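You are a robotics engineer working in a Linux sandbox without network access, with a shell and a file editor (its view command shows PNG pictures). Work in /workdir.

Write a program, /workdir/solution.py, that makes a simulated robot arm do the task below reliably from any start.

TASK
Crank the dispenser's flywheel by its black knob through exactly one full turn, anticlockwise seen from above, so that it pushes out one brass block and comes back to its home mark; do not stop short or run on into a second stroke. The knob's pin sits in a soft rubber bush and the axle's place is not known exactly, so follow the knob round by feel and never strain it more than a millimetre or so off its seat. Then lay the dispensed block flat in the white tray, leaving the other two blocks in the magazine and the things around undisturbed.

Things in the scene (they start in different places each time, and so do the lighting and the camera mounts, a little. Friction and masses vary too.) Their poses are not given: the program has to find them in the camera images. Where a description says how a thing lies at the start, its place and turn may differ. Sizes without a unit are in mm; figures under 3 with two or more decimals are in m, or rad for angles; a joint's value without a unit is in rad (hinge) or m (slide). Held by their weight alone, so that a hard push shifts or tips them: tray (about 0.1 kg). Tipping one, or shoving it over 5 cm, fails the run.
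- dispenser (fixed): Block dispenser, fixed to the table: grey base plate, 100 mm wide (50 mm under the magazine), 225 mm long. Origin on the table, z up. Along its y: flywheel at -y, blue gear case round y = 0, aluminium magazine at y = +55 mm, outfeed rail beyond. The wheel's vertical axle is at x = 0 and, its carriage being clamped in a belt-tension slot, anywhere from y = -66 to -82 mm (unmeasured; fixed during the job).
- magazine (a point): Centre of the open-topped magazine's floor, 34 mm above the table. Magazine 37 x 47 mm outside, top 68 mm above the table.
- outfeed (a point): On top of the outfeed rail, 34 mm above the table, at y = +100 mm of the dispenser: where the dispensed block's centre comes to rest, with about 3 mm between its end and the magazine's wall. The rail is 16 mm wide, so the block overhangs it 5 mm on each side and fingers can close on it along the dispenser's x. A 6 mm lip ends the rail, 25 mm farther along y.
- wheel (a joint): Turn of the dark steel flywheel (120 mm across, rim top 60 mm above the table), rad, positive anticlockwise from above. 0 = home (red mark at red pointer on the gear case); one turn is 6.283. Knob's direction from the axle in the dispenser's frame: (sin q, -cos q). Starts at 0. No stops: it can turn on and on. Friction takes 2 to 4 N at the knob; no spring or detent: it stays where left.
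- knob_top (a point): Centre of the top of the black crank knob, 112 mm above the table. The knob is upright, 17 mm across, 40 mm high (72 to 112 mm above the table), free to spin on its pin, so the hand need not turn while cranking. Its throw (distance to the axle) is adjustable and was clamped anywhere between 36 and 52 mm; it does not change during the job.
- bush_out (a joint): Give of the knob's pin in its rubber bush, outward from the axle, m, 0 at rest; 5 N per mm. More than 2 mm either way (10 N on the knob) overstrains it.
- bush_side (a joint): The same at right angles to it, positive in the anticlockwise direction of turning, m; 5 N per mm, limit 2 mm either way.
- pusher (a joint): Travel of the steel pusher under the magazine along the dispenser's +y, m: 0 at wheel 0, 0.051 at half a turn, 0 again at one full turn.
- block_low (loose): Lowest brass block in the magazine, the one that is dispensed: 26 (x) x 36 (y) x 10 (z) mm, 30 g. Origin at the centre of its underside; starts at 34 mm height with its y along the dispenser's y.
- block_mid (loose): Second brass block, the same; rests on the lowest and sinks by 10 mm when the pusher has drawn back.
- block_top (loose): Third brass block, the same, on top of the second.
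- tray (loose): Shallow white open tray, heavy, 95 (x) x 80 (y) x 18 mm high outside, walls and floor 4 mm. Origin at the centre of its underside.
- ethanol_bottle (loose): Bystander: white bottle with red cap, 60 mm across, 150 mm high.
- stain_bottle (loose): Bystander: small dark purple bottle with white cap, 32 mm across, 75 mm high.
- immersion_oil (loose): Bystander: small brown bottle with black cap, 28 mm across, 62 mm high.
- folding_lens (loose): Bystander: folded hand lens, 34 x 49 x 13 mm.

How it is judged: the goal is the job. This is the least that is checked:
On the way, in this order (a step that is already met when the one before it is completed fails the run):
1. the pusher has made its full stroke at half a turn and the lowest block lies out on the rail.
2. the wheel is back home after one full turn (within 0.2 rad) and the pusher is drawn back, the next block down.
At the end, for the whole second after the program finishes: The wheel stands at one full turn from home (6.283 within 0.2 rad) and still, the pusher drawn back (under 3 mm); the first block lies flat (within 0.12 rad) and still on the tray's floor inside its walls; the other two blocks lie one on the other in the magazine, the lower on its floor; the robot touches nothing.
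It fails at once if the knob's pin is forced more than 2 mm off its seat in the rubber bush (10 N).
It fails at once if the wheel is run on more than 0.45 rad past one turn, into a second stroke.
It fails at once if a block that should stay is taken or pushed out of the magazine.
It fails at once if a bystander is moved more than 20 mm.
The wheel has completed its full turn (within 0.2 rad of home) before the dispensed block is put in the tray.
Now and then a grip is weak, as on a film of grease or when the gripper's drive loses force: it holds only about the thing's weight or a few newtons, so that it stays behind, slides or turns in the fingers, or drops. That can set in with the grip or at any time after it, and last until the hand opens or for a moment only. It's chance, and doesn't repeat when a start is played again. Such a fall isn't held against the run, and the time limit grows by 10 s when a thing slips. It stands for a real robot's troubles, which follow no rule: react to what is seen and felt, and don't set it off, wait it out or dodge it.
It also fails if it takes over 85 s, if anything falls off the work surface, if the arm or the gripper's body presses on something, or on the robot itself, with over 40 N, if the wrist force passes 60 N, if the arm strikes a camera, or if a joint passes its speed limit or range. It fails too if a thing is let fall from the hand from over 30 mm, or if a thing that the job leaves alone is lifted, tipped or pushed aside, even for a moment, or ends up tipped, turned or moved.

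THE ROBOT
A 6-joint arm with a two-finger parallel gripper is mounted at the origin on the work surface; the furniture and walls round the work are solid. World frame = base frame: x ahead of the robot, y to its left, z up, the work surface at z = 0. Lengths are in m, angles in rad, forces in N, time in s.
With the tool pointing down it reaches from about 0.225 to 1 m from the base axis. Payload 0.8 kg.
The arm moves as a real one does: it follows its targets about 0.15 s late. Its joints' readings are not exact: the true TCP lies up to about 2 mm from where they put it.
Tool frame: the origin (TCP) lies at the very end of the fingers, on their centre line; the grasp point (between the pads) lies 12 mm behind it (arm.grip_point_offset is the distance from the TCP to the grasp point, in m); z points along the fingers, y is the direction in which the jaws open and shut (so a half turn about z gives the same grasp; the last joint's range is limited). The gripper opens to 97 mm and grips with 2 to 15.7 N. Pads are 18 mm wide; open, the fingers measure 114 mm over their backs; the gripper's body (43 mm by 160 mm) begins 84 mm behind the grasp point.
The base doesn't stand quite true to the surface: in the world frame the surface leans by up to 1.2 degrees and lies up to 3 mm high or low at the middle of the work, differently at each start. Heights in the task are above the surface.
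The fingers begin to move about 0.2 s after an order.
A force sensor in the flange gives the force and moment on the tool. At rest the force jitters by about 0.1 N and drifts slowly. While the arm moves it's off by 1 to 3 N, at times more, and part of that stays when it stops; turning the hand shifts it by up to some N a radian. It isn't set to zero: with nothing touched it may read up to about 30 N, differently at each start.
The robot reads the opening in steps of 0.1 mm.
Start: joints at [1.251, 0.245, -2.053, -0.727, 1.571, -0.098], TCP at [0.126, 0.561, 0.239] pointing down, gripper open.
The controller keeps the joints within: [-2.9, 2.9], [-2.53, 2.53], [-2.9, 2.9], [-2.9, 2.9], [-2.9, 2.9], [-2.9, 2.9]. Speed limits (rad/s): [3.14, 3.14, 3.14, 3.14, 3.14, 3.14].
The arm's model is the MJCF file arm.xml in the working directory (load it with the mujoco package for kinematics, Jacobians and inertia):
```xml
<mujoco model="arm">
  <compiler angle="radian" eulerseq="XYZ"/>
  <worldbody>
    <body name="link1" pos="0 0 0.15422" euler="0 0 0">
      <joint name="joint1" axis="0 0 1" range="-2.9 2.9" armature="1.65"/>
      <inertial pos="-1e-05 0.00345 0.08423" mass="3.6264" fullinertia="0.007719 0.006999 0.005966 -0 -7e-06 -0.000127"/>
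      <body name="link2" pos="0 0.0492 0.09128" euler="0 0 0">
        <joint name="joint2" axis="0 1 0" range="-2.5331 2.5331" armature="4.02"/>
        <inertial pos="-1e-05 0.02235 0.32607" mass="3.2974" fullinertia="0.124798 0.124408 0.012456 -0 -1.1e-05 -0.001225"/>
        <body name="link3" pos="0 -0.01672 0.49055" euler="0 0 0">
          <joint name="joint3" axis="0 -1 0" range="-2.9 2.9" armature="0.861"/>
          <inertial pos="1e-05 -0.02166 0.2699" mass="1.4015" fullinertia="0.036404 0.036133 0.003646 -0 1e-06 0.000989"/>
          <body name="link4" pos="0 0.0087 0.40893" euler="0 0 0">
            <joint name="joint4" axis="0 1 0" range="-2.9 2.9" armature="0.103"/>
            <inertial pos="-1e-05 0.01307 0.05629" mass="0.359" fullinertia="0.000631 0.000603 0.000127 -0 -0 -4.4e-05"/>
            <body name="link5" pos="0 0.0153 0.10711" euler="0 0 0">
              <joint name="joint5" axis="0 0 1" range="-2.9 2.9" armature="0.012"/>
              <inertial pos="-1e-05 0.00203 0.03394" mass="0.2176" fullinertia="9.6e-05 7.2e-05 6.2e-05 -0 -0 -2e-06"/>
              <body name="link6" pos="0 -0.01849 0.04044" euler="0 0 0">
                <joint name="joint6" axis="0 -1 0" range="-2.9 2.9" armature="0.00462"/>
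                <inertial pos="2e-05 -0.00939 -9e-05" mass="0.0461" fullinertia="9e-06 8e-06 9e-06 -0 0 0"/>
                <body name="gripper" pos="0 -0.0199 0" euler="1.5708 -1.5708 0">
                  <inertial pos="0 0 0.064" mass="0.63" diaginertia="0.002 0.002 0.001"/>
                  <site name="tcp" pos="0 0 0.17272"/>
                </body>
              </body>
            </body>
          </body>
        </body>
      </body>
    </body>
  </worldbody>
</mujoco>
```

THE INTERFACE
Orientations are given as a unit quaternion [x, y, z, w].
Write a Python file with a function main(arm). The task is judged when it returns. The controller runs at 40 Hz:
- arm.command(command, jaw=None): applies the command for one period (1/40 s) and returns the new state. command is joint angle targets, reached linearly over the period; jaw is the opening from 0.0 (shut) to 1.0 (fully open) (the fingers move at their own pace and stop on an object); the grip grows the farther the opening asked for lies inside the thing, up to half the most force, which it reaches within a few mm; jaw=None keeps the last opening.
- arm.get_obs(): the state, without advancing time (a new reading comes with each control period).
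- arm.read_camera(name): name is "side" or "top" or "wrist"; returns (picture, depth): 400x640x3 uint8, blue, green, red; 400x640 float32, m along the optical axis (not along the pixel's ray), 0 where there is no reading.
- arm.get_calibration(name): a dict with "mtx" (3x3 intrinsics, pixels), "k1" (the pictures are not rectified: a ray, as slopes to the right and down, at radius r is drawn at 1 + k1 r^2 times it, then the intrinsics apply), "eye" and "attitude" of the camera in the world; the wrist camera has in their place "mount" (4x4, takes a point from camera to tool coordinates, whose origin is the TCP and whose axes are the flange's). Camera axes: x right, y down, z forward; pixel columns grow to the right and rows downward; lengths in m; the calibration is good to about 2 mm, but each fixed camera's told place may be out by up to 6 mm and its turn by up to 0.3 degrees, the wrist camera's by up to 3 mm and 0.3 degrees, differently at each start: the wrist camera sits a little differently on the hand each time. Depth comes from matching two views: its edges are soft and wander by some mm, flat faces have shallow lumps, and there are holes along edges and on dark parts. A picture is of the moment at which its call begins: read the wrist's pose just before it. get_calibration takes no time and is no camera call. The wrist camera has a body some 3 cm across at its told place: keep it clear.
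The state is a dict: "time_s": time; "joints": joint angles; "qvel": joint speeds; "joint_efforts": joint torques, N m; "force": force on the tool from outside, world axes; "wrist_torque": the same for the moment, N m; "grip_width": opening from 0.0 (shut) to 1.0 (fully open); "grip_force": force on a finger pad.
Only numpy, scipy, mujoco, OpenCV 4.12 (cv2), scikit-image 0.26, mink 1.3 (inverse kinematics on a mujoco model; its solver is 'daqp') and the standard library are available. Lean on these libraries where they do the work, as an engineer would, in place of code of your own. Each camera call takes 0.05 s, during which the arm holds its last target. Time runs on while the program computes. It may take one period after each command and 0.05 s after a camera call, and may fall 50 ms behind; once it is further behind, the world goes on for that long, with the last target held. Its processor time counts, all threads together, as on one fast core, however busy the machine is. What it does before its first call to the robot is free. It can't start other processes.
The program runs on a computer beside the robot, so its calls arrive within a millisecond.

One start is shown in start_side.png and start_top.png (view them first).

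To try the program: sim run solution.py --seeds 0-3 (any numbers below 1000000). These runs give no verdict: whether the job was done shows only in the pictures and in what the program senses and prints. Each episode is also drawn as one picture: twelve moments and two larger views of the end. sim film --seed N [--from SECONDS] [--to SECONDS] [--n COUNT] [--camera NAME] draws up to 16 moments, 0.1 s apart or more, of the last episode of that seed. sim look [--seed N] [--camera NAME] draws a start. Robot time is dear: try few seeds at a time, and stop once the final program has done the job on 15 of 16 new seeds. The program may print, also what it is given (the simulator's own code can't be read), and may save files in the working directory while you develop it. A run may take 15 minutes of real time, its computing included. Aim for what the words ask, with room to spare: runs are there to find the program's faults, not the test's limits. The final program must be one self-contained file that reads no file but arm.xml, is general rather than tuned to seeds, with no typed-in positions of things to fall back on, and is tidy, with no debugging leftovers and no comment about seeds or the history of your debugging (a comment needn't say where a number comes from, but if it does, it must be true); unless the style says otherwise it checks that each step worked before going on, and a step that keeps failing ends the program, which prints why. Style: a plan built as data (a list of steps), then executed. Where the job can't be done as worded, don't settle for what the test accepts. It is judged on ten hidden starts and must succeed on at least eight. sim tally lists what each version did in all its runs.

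View /workdir/start_side.png

View /workdir/start_top.png

```bash
cd /workdir; ls -la; sim --help; nproc; python -c "import mujoco;print(mujoco.__version__)"
```

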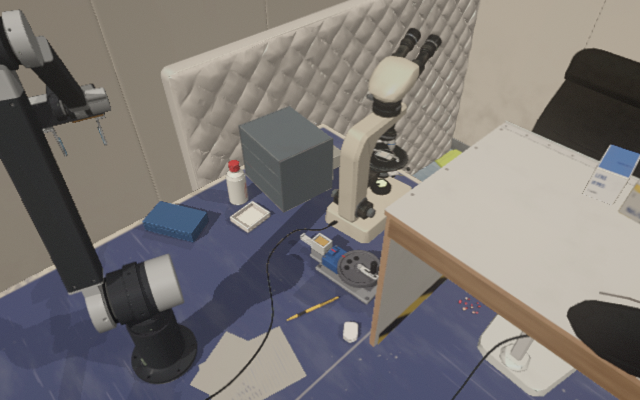

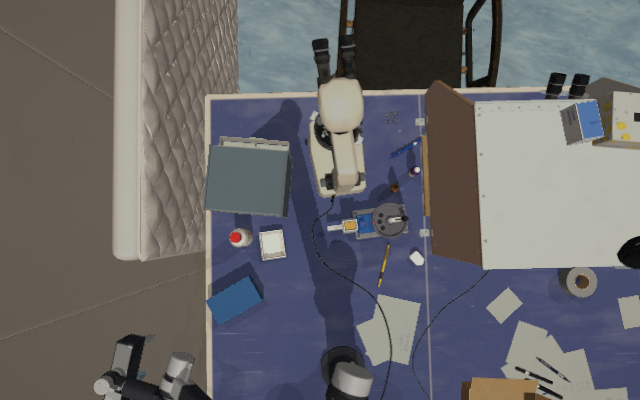

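```text
total 684
drwxr-xr-x  3 agent agent   4096 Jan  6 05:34 .
drwxr-xr-x 23 root  root    4096 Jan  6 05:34 ..
-rw-r--r--  1 agent agent   2066 Jan  1  1970 arm.xml
drwxr-xr-x  2 agent agent   4096 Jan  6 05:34 pics
-rw-r--r--  1 agent agent 342083 Jan  1  1970 start_side.png
-rw-r--r--  1 agent agent 338384 Jan  1  1970 start_top.png
usage: sim [-h] {run,look,film,tally} ...

positional arguments:
  {run,look,film,tally}

options:
  -h, --help            show this help message and exit
4
3.10.0
```

```bash
cd /workdir; sim run --help; sim look --help; sim film --help; ls pics; for s in 0 1 2 3 4 5; do sim look --seed $s --camera top; done; ls pics
```

```text
usage: sim run [-h] [--seeds SEEDS] [--film] program

positional arguments:
  program

options:
  -h, --help     show this help message and exit
  --seeds SEEDS
  --film
usage: sim look [-h] [--seed SEED] [--camera CAMERA]

options:
  -h, --help       show this help message and exit
  --seed SEED
  --camera CAMERA
usage: sim film [-h] [--seed SEED] [--from START] [--to STOP] [--n N]
                [--camera CAMERA]

options:
  -h, --help       show this help message and exit
  --seed SEED
  --from START
  --to STOP
  --n N
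  --camera CAMERA
picture: /workdir/pics/look_1.png
picture: /workdir/pics/look_2.png
picture: /workdir/pics/look_3.png
picture: /workdir/pics/look_4.png
picture: /workdir/pics/look_5.png
picture: /workdir/pics/look_6.png
look_1.png
look_2.png
look_3.png
look_4.png
look_5.png
look_6.png
```

```bash
cd /workdir; python -c "
import cv2,numpy as np
I=[cv2.imread(f'pics/look_{i}.png') for i in range(1,7)]
print(I[0].shape)
cv2.imwrite('m.png',np.vstack([np.hstack(I[i:i+2]) for i in (0,2,4)]))"
```

View /workdir/m.png

```text
(400, 640, 3)
```

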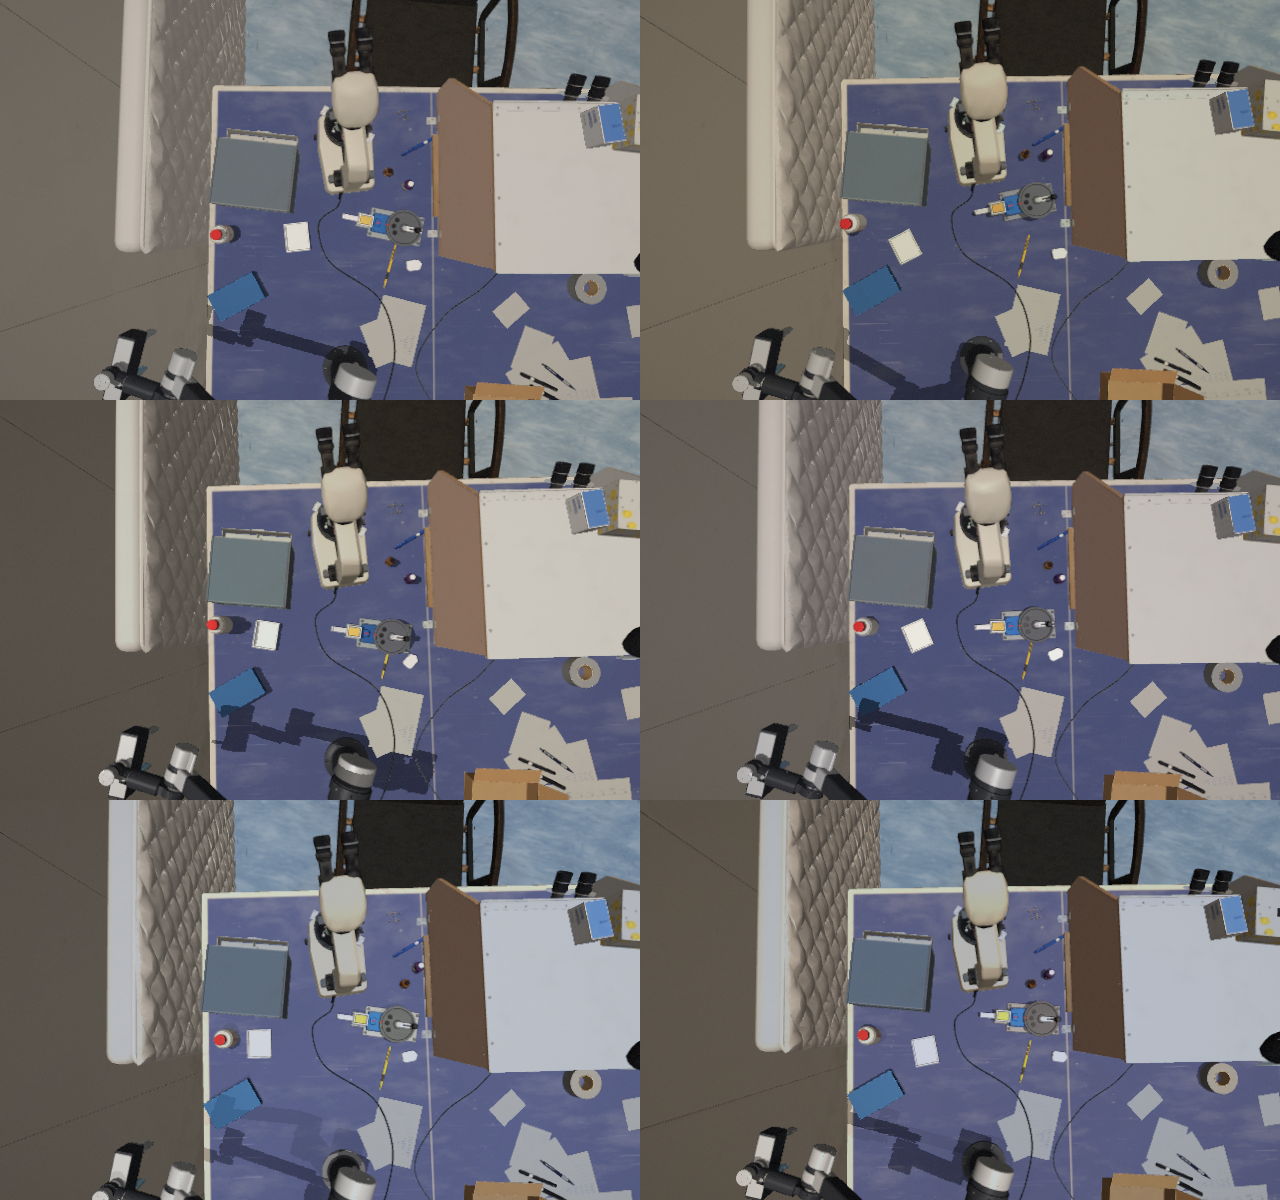

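```bash
cd /workdir; mkdir -p d; cat > cap.py <<'E'
import numpy as np, pickle, time
def main(arm):
    o=arm.get_obs(); print(o)
    D={'obs':o}
    for n in ('top','side','wrist'):
        D[n]=arm.read_camera(n); D[n+'_cal']=arm.get_calibration(n); print(D[n+'_cal'])
    print([a for a in dir(arm) if not a.startswith('_')], arm.grip_point_offset)
    pickle.dump(D,open('d/cap_%d.pkl'%(time.time()*1000),'wb'))
E
sim run cap.py --seeds 0; ls d pics
```

```text
seed 0: ran (1.45 s)
  peaks (forces smoothed over 0.04 s; joint_speed as a share of its limit): {'wrist_N': 0.02, 'joint_speed': 0.0}
  printed:
    {'time_s': 0.0, 'joints': array([ 1.250597  ,  0.24580239, -2.05318443, -0.72615157,  1.57080323,
           -0.09841148]), 'qvel': array([ 0.00058432, -0.00012003, -0.0008045 ,  0.00045629, -0.00084738,
           -0.00011263]), 'joint_efforts': array([-1.15619672e-02, -1.87308225e+01,  9.95218030e+00, -1.50466058e+00,
           -4.98118022e-03,  6.00265693e-03]), 'force': array([ 10.00874155,  18.93194266, -31.69155574]), 'wrist_torque': array([ 0.49823416, -0.61048996, -0.20633599]), 'grip_force': 0.0, 'grip_width': 1.000414250207125}
    {'mtx': array([[411.66364013,   0.        , 319.18376998],
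           [  0.        , 411.66364013, 200.72864192],
           [  0.        ,   0.        ,   1.        ]]), 'k1': -0.013120985295870972, 'eye': array([0.47868457, 0.07521586, 1.40780079]), 'attitude': array([ 0.70763492, -0.70593829,  0.0175739 , -0.02439483])}
    {'mtx': array([[451.78652156,   0.        , 319.84473533],
           [  0.        , 451.78652156, 201.52259301],
           [  0.        ,   0.        ,   1.        ]]), 'k1': 0.041542767386693866, 'eye': array([-0.13453827, -0.67883841,  1.00390495]), 'attitude': array([ 0.84700074, -0.34530562,  0.13906965, -0.37949099])}
    {'mtx': array([[305.9856164 ,   0.        , 320.40331136],
           [  0.        , 305.9856164 , 199.90496857],
           [  0.        ,   0.        ,   1.        ]]), 'k1': -0.0276549831584108, 'mount': array([[ 1.91679441e-03, -9.54213995e-01, -2.99118669e-01,
             8.18589160e-02],
           [ 9.99997503e-01,  2.17256793e-03, -5.22552139e-04,
             1.82924369e-03],
           [ 1.14848219e-03, -2.99116920e-01,  9.54215777e-01,
            -1.53096291e-01],
           [ 0.00000000e+00,  0.00000000e+00,  0.00000000e+00,
             1.00000000e+00]])}
    ['PlanningError', 'command', 'get_calibration', 'get_obs', 'grip_point_offset', 'read_camera'] 0.0115
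1 run
d:
cap_1799213749445.pkl

pics:
look_1.png
look_2.png
look_3.png
look_4.png
look_5.png
look_6.png
```

```bash
cd /workdir; cat > u.py <<'E'
import numpy as np, cv2, pickle, glob
from scipy.spatial.transform import Rotation as Rot
def rays(cal):
    K=cal['mtx']; u,v=np.meshgrid(np.arange(640),np.arange(400))
    xd=(u-K[0,2])/K[0,0]; yd=(v-K[1,2])/K[1,1]; x,y=xd,yd
    for _ in range(5):
        s=1+cal['k1']*(x*x+y*y); x,y=xd/s,yd/s
    return np.dstack([x,y,np.ones_like(x)])
def cloud(cal,d,T=None):
    if T is None:
        T=np.eye(4);T[:3,:3]=Rot.from_quat(cal['attitude']).as_matrix();T[:3,3]=cal['eye']
    return (rays(cal)*d[...,None])@T[:3,:3].T+T[:3,3]
E
python -c "
from u import *
import matplotlib
" ; python -c "
from u import *
D=pickle.load(open(glob.glob('d/cap*')[0],'rb'))
im,d=D['top'];P=cloud(D['top_cal'],d)
ims=[]
H=np.zeros((600,800),np.float32)-.05
for n in ('top','side'):
    im,d=D[n];P=cloud(D[n+'_cal'],d)[d>0]
    i=((1.0-P[:,0])/.002).astype(int);j=((0.8-P[:,1])/.002).astype(int);k=(i>=0)&(i<600)&(j>=0)&(j<800)
    np.maximum.at(H,(i[k],j[k]),P[k,2])
H=cv2.dilate(H,np.ones((2,2)))
V=cv2.applyColorMap(np.clip((H+.05)/.7*255,0,255).astype(np.uint8),cv2.COLORMAP_TURBO)
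for x in np.arange(0,1,.1):cv2.line(V,(0,int((1-x)/.002)),(800,int((1-x)/.002)),(99,99,99));cv2.putText(V,'%.1f'%x,(0,int((1-x)/.002)),0,.4,(255,255,255))
for x in np.arange(-.7,.8,.1):cv2.line(V,(int((.8-x)/.002),0),(int((.8-x)/.002),600),(99,99,99));cv2.putText(V,'%.1f'%x,(int((.8-x)/.002),595),0,.4,(255,255,255))
im,d=D['top']
a=cv2.resize(im[180:280,280:440],(640,400),interpolation=cv2.INTER_CUBIC)
z=cloud(D['top_cal'],d)[180:280,280:440,2]
b=cv2.resize(cv2.applyColorMap(np.clip((z+.02)/.15*255,0,255).astype(np.uint8),cv2.COLORMAP_TURBO),(640,400),interpolation=0)
cv2.imwrite('m.png',np.vstack([np.hstack([V,cv2.resize(D['wrist'][0],(480,300)).repeat(2,0)]),np.hstack([a,b])]))
np.set_printoptions(linewidth=250,precision=2,suppress=True)
print(H[125:325:10,250:550:10])
"
```

View /workdir/m.png

```text
[[-0.05 -0.05  0.13 -0.05 -0.05  0.08  0.12  0.07  0.    0.   -0.    0.06  0.37  0.45  0.46  0.46  0.46  0.45  0.17  0.09  0.   -0.01 -0.01  0.    0.   -0.    0.    0.    0.   -0.05]
 [-0.05  0.19  0.19  0.17 -0.05 -0.05  0.15  0.1   0.   -0.   -0.01  0.05  0.05  0.43  0.44  0.45  0.44  0.43  0.18  0.05  0.01 -0.01 -0.    0.   -0.05 -0.    0.01 -0.    0.   -0.05]
 [ 0.2   0.21  0.2   0.21  0.2   0.21  0.21  0.19  0.    0.    0.01  0.05  0.05  0.05  0.35  0.42  0.35  0.05  0.06  0.06  0.01 -0.   -0.    0.   -0.01 -0.01 -0.05 -0.    0.   -0.05]
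 [ 0.21  0.21  0.21  0.21  0.21  0.21  0.21  0.21  0.02  0.    0.    0.05  0.05  0.06  0.34  0.36  0.35 -0.05  0.05  0.07  0.01 -0.   -0.01 -0.   -0.01 -0.01 -0.01 -0.05 -0.   -0.  ]
 [ 0.21  0.21  0.21  0.21  0.21  0.21  0.21  0.2   0.   -0.    0.    0.04  0.05  0.05  0.34  0.36  0.35  0.33 -0.05  0.07 -0.05  0.    0.03 -0.05 -0.01 -0.01 -0.   -0.   -0.01 -0.01]
 [ 0.21  0.21  0.21  0.21  0.21  0.21  0.21  0.2   0.   -0.    0.    0.02  0.06  0.09  0.12  0.35  0.35  0.34 -0.05  0.11 -0.   -0.    0.03 -0.   -0.   -0.01  0.    0.   -0.    0.  ]
 [ 0.21  0.21  0.21  0.21  0.21  0.21  0.21  0.01  0.    0.   -0.    0.01  0.11  0.12  0.13  0.35  0.35  0.35  0.12  0.1   0.01 -0.    0.   -0.   -0.    0.   -0.05 -0.   -0.05 -0.  ]
 [ 0.21  0.21  0.21  0.21  0.21  0.21  0.21  0.12 -0.   -0.01 -0.    0.    0.1   0.12  0.29  0.34  0.34  0.32  0.11  0.06  0.   -0.   -0.01 -0.   -0.05  0.06  0.05 -0.   -0.   -0.  ]
 [ 0.21  0.21  0.21  0.21  0.21  0.21  0.21 -0.    0.   -0.    0.01  0.    0.05  0.05  0.08  0.3   0.3   0.23  0.04  0.   -0.   -0.   -0.   -0.    0.   -0.   -0.   -0.01 -0.   -0.01]
 [ 0.21  0.21  0.21  0.21  0.21  0.21  0.21  0.    0.    0.    0.    0.    0.    0.01  0.03  0.    0.    0.   -0.   -0.    0.   -0.   -0.   -0.   -0.01 -0.   -0.01  0.   -0.   -0.01]
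 [ 0.21  0.2   0.21  0.21  0.21  0.21  0.21  0.    0.    0.   -0.   -0.   -0.01  0.01  0.01 -0.01 -0.    0.   -0.    0.   -0.    0.    0.02 -0.   -0.01 -0.01 -0.    0.   -0.   -0.01]
 [ 0.21  0.21  0.03  0.2   0.21  0.21  0.21  0.    0.01  0.    0.   -0.01  0.01  0.01  0.   -0.01  0.    0.03 -0.    0.02  0.02  0.01  0.    0.    0.05  0.03 -0.05 -0.01 -0.   -0.  ]
 [ 0.01  0.    0.01  0.01  0.13  0.13  0.16  0.    0.    0.01  0.    0.01 -0.    0.    0.03  0.03  0.03  0.05  0.06  0.06  0.04  0.05  0.05  0.05  0.05  0.06  0.06  0.03 -0.05 -0.  ]
 [ 0.01  0.    0.    0.    0.    0.    0.    0.01  0.01 -0.   -0.   -0.   -0.    0.    0.    0.    0.04  0.04  0.06  0.06  0.05  0.04  0.06  0.05  0.05  0.05  0.06  0.05 -0.05 -0.  ]
 [ 0.01  0.    0.    0.    0.    0.01  0.    0.01  0.01  0.    0.    0.01 -0.   -0.    0.   -0.    0.    0.01  0.06  0.04  0.05  0.05  0.05  0.05  0.05  0.07  0.09 -0.05  0.02 -0.  ]
 [ 0.    0.    0.    0.    0.01  0.01  0.01  0.01 -0.   -0.    0.    0.    0.    0.   -0.    0.   -0.    0.   -0.    0.01  0.04  0.04  0.06  0.05  0.05  0.05  0.1   0.07 -0.05 -0.01]
 [ 0.    0.    0.    0.01  0.    0.01  0.01  0.01  0.    0.01  0.    0.    0.    0.   -0.    0.   -0.   -0.   -0.   -0.    0.    0.    0.05  0.06  0.06  0.05  0.06  0.04 -0.   -0.01]
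 [ 0.01  0.   -0.    0.    0.01  0.01  0.01  0.01  0.01  0.   -0.    0.   -0.    0.   -0.    0.    0.    0.   -0.    0.    0.    0.   -0.   -0.    0.05  0.05  0.02  0.01 -0.   -0.  ]
 [-0.    0.01  0.   -0.    0.01  0.01  0.01  0.01  0.01  0.   -0.    0.01  0.    0.    0.    0.    0.   -0.   -0.   -0.    0.   -0.    0.    0.   -0.   -0.   -0.01 -0.   -0.   -0.  ]
 [ 0.    0.   -0.    0.    0.   -0.    0.    0.    0.   -0.01  0.    0.    0.   -0.    0.   -0.   -0.   -0.    0.   -0.    0.    0.   -0.    0.   -0.    0.   -0.    0.   -0.   -0.  ]]
Traceback (most recent call last):
  File "<string>", line 3, in <module>
    import matplotlib
ModuleNotFoundError: No module named 'matplotlib'
```

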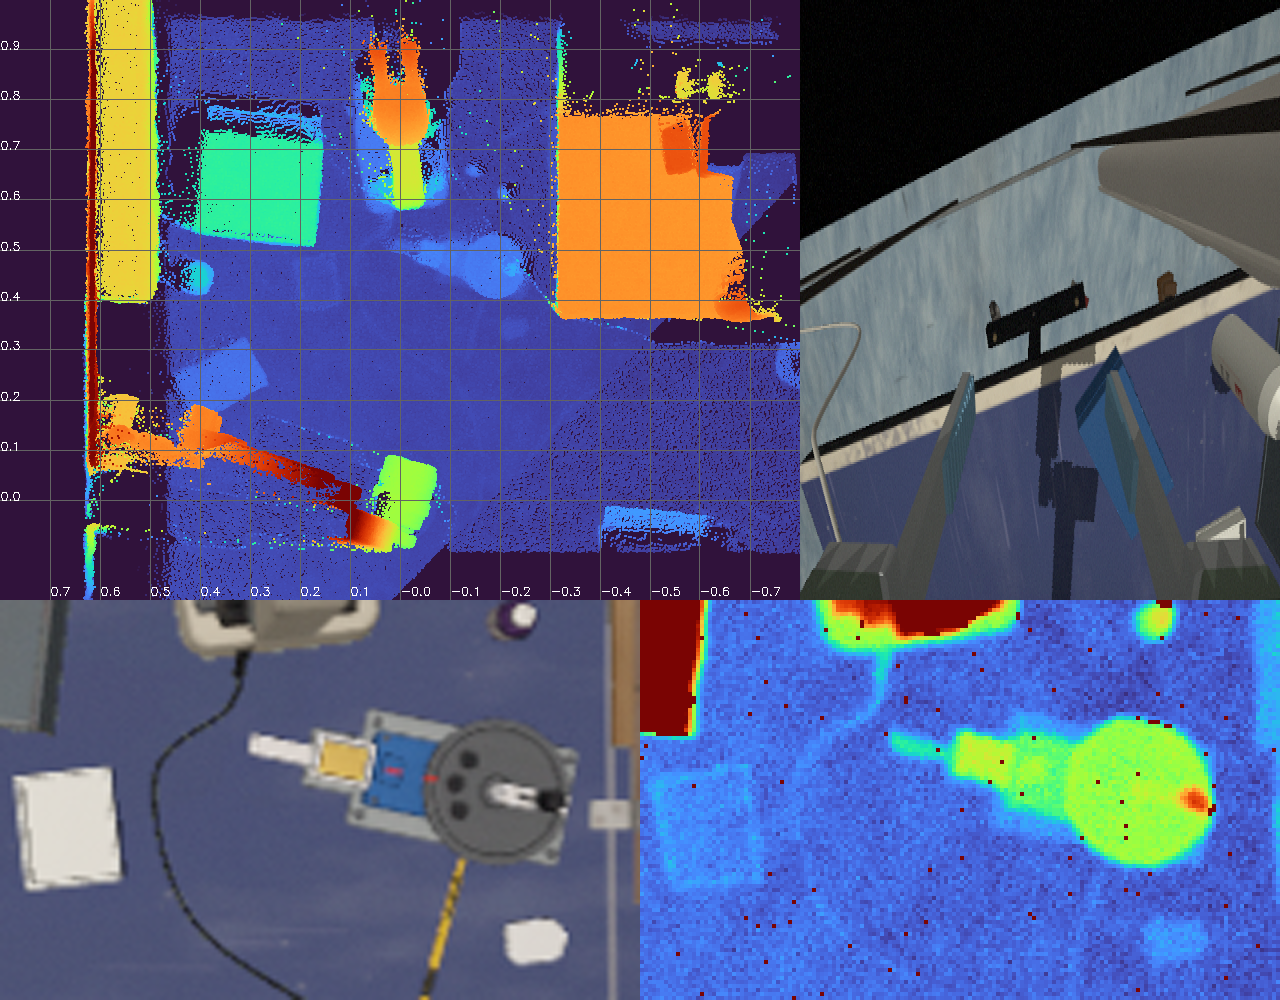

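```bash
cd /workdir; python -c "
from u import *
import mujoco
np.set_printoptions(linewidth=250,precision=3,suppress=True)
m=mujoco.MjModel.from_xml_path('arm.xml');d=mujoco.MjData(m)
for q in ([1.251, 0.245, -2.053, -0.727, 1.571, -0.098],[0, 0.1, -2.2, -0.727, 1.571, 0],[0, 0.1, -2.2, -0.727, 1.571, 1]):
  d.qpos[:]=q;mujoco.mj_kinematics(m,d);print(d.xpos[1:],d.site_xpos,d.site_xmat.reshape(3,3),sep='\n')
D=pickle.load(open(glob.glob('d/cap*')[0],'rb'))
cv2.imwrite('m.png',np.hstack([cv2.resize(D['side'][0][:200,:160],None,fx=4,fy=4,interpolation=cv2.INTER_CUBIC),cv2.resize(D['top'][0][300:400,80:240],(640,400),interpolation=cv2.INTER_CUBIC).repeat(2,0)]))
"
```

View /workdir/m.png

```text
[[ 0.     0.     0.154]
 [-0.047  0.015  0.245]
 [ 0.007  0.123  0.721]
 [ 0.094  0.416  0.45 ]
 [ 0.113  0.522  0.45 ]
 [ 0.126  0.561  0.431]
 [ 0.126  0.561  0.411]]
[[0.126 0.561 0.238]]
[[ 0.22   0.976 -0.   ]
 [ 0.976 -0.22  -0.   ]
 [-0.    -0.    -1.   ]]
[[0.    0.    0.154]
 [0.    0.049 0.245]
 [0.049 0.032 0.734]
 [0.354 0.041 0.461]
 [0.461 0.056 0.461]
 [0.501 0.056 0.442]
 [0.501 0.056 0.422]]
[[0.501 0.057 0.25 ]]
[[ 1.    -0.    -0.002]
 [-0.    -1.     0.   ]
 [-0.002 -0.    -1.   ]]
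[[0.    0.    0.154]
 [0.    0.049 0.245]
 [0.049 0.032 0.734]
 [0.354 0.041 0.461]
 [0.461 0.056 0.461]
 [0.501 0.056 0.442]
 [0.501 0.056 0.422]]
[[0.501 0.057 0.25 ]]
[[ 0.54  -0.841 -0.002]
 [-0.841 -0.54   0.   ]
 [-0.001  0.002 -1.   ]]
```

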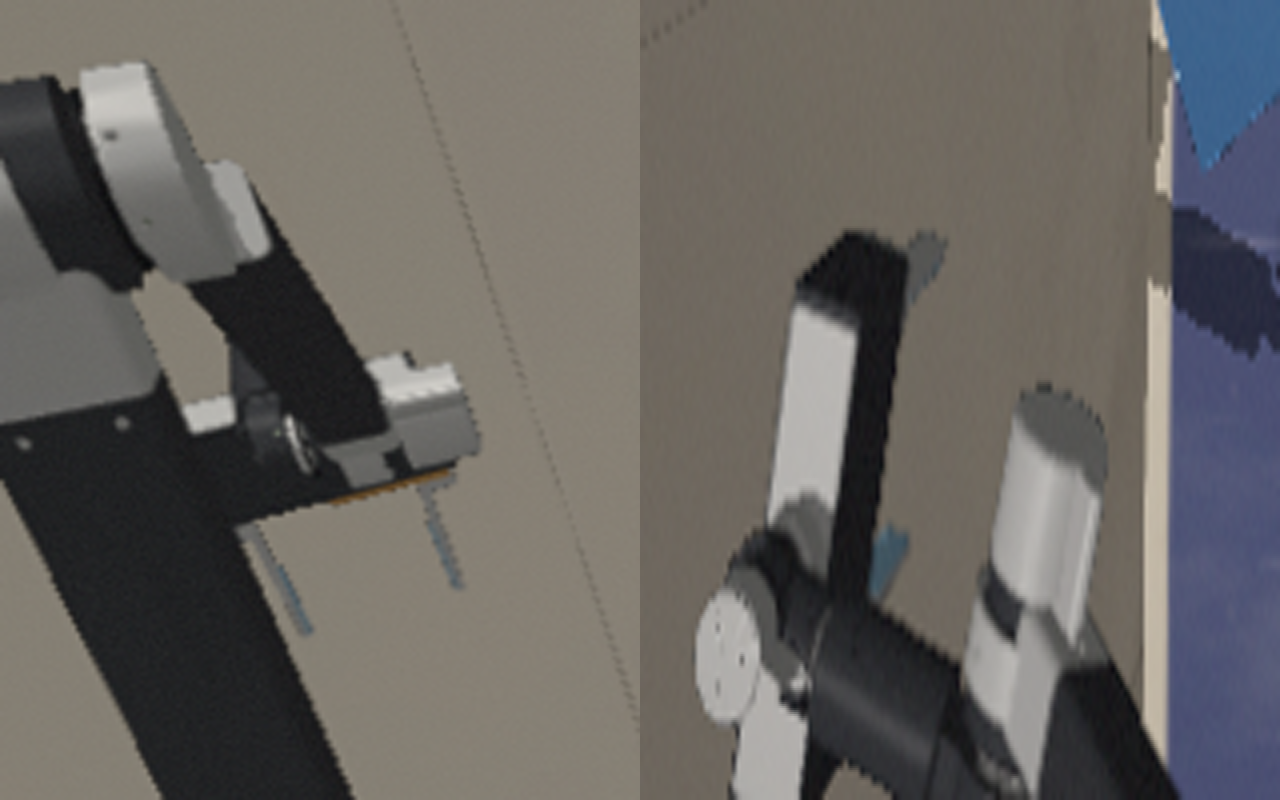

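```bash
cd /workdir; cat > cap.py <<'E'
import numpy as np, pickle, time, mujoco, mink
from scipy.spatial.transform import Rotation as Rot
m=mujoco.MjModel.from_xml_path('arm.xml');d=mujoco.MjData(m)
cfg=mink.Configuration(m); task=mink.FrameTask('tcp','site',1.0,0.5)
def fk(q):
    d.qpos[:]=q;mujoco.mj_kinematics(m,d);T=np.eye(4);T[:3,:3]=d.site_xmat[0].reshape(3,3);T[:3,3]=d.site_xpos[0];return T
def ik(p,yaw,q):
    T=np.eye(4);T[:3,:3]=Rot.from_euler('xz',[np.pi,yaw]).as_matrix();T[:3,3]=p
    cfg.update(q);task.set_target(mink.SE3.from_matrix(T))
    for _ in range(3): cfg.integrate_inplace(mink.solve_ik(cfg,[task],1.,'daqp',1e-9),1.)
    return cfg.q.copy()
def main(arm):
    o=arm.get_obs();D={'views':[],'log':[]}
    for n in ('top','side','wrist'):
        D[n]=arm.read_camera(n); D[n+'_cal']=arm.get_calibration(n)
    S={'q':o['joints'].copy()};T=fk(S['q']);S['p']=T[:3,3].copy();S['y']=np.arctan2(T[1,0],T[0,0])
    def cmd(p,y,jaw=None):
        S['q']=ik(p,y,S['q']);S['p']=np.array(p);S['y']=y;o=arm.command(S['q'],jaw);D['log'].append((o,S['q'],np.array(p)))
    def go(p,y,t,jaw=None):
        p0,y0=S['p'],S['y'];n=int(t*40)
        for i in range(1,n+1):
            s=i/n;s=s**3*(10-15*s+6*s*s);cmd(p0+s*(np.array(p)-p0),y0+s*(y-y0),jaw)
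    def look():
        go(S['p'],S['y'],.6);o=arm.get_obs();D['views'].append((fk(o['joints']),*arm.read_camera('wrist'),o))
    h=np.pi/2
    go([.38,.2,.26],h,2);go([.42,.16,.2],h,1);look()
    go([.44,-.17,.22],h,1.8);look()
    go([.46,-.21,.15],h,1.2);look()
    go([.45,-.08,.15],h,1.2,.45);look()
    if D['top_cal']['k1']<-0.013 and D['top_cal']['k1']>-0.0132:
        go([.46,-.22,.15],h,1.2,.2);look();D['c0']=len(D['log'])
        n=800
        for i in range(n):
            a=2*np.pi*i/n;cmd([.46+.045*np.sin(a),-.175-.045*np.cos(a),.15],h)
        look()
    pickle.dump(D,open('d/w_%d.pkl'%(time.time()*1000),'wb'))
E
sim run cap.py --seeds 0-2; python -c "
from u import *
R=[]
for f in sorted(glob.glob('d/w_*')):
  D=pickle.load(open(f,'rb'));R.append(np.vstack([v[1] for v in D['views'][:4]]));print(f,len(D['views']))
cv2.imwrite('m.png',np.hstack(R))"
```

View /workdir/m.png

```text
seed 0: ran (33.75 s)
  peaks (forces smoothed over 0.04 s; joint_speed as a share of its limit): {'wrist_N': 0.66, 'joint_speed': 0.35}
seed 1: ran (33.75 s)
  peaks (forces smoothed over 0.04 s; joint_speed as a share of its limit): {'wrist_N': 0.65, 'joint_speed': 0.35}
seed 2: ran (33.75 s)
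  peaks (forces smoothed over 0.04 s; joint_speed as a share of its limit): {'wrist_N': 0.65, 'joint_speed': 0.35}
seed 0 drawn, picture: /workdir/pics/film_4_0.png
seed 1 drawn, picture: /workdir/pics/film_4_1.png
seed 2 drawn, picture: /workdir/pics/film_4_2.png
3 run
d/w_1799213911744.pkl 6
d/w_1799213913203.pkl 6
d/w_1799213913590.pkl 6
```

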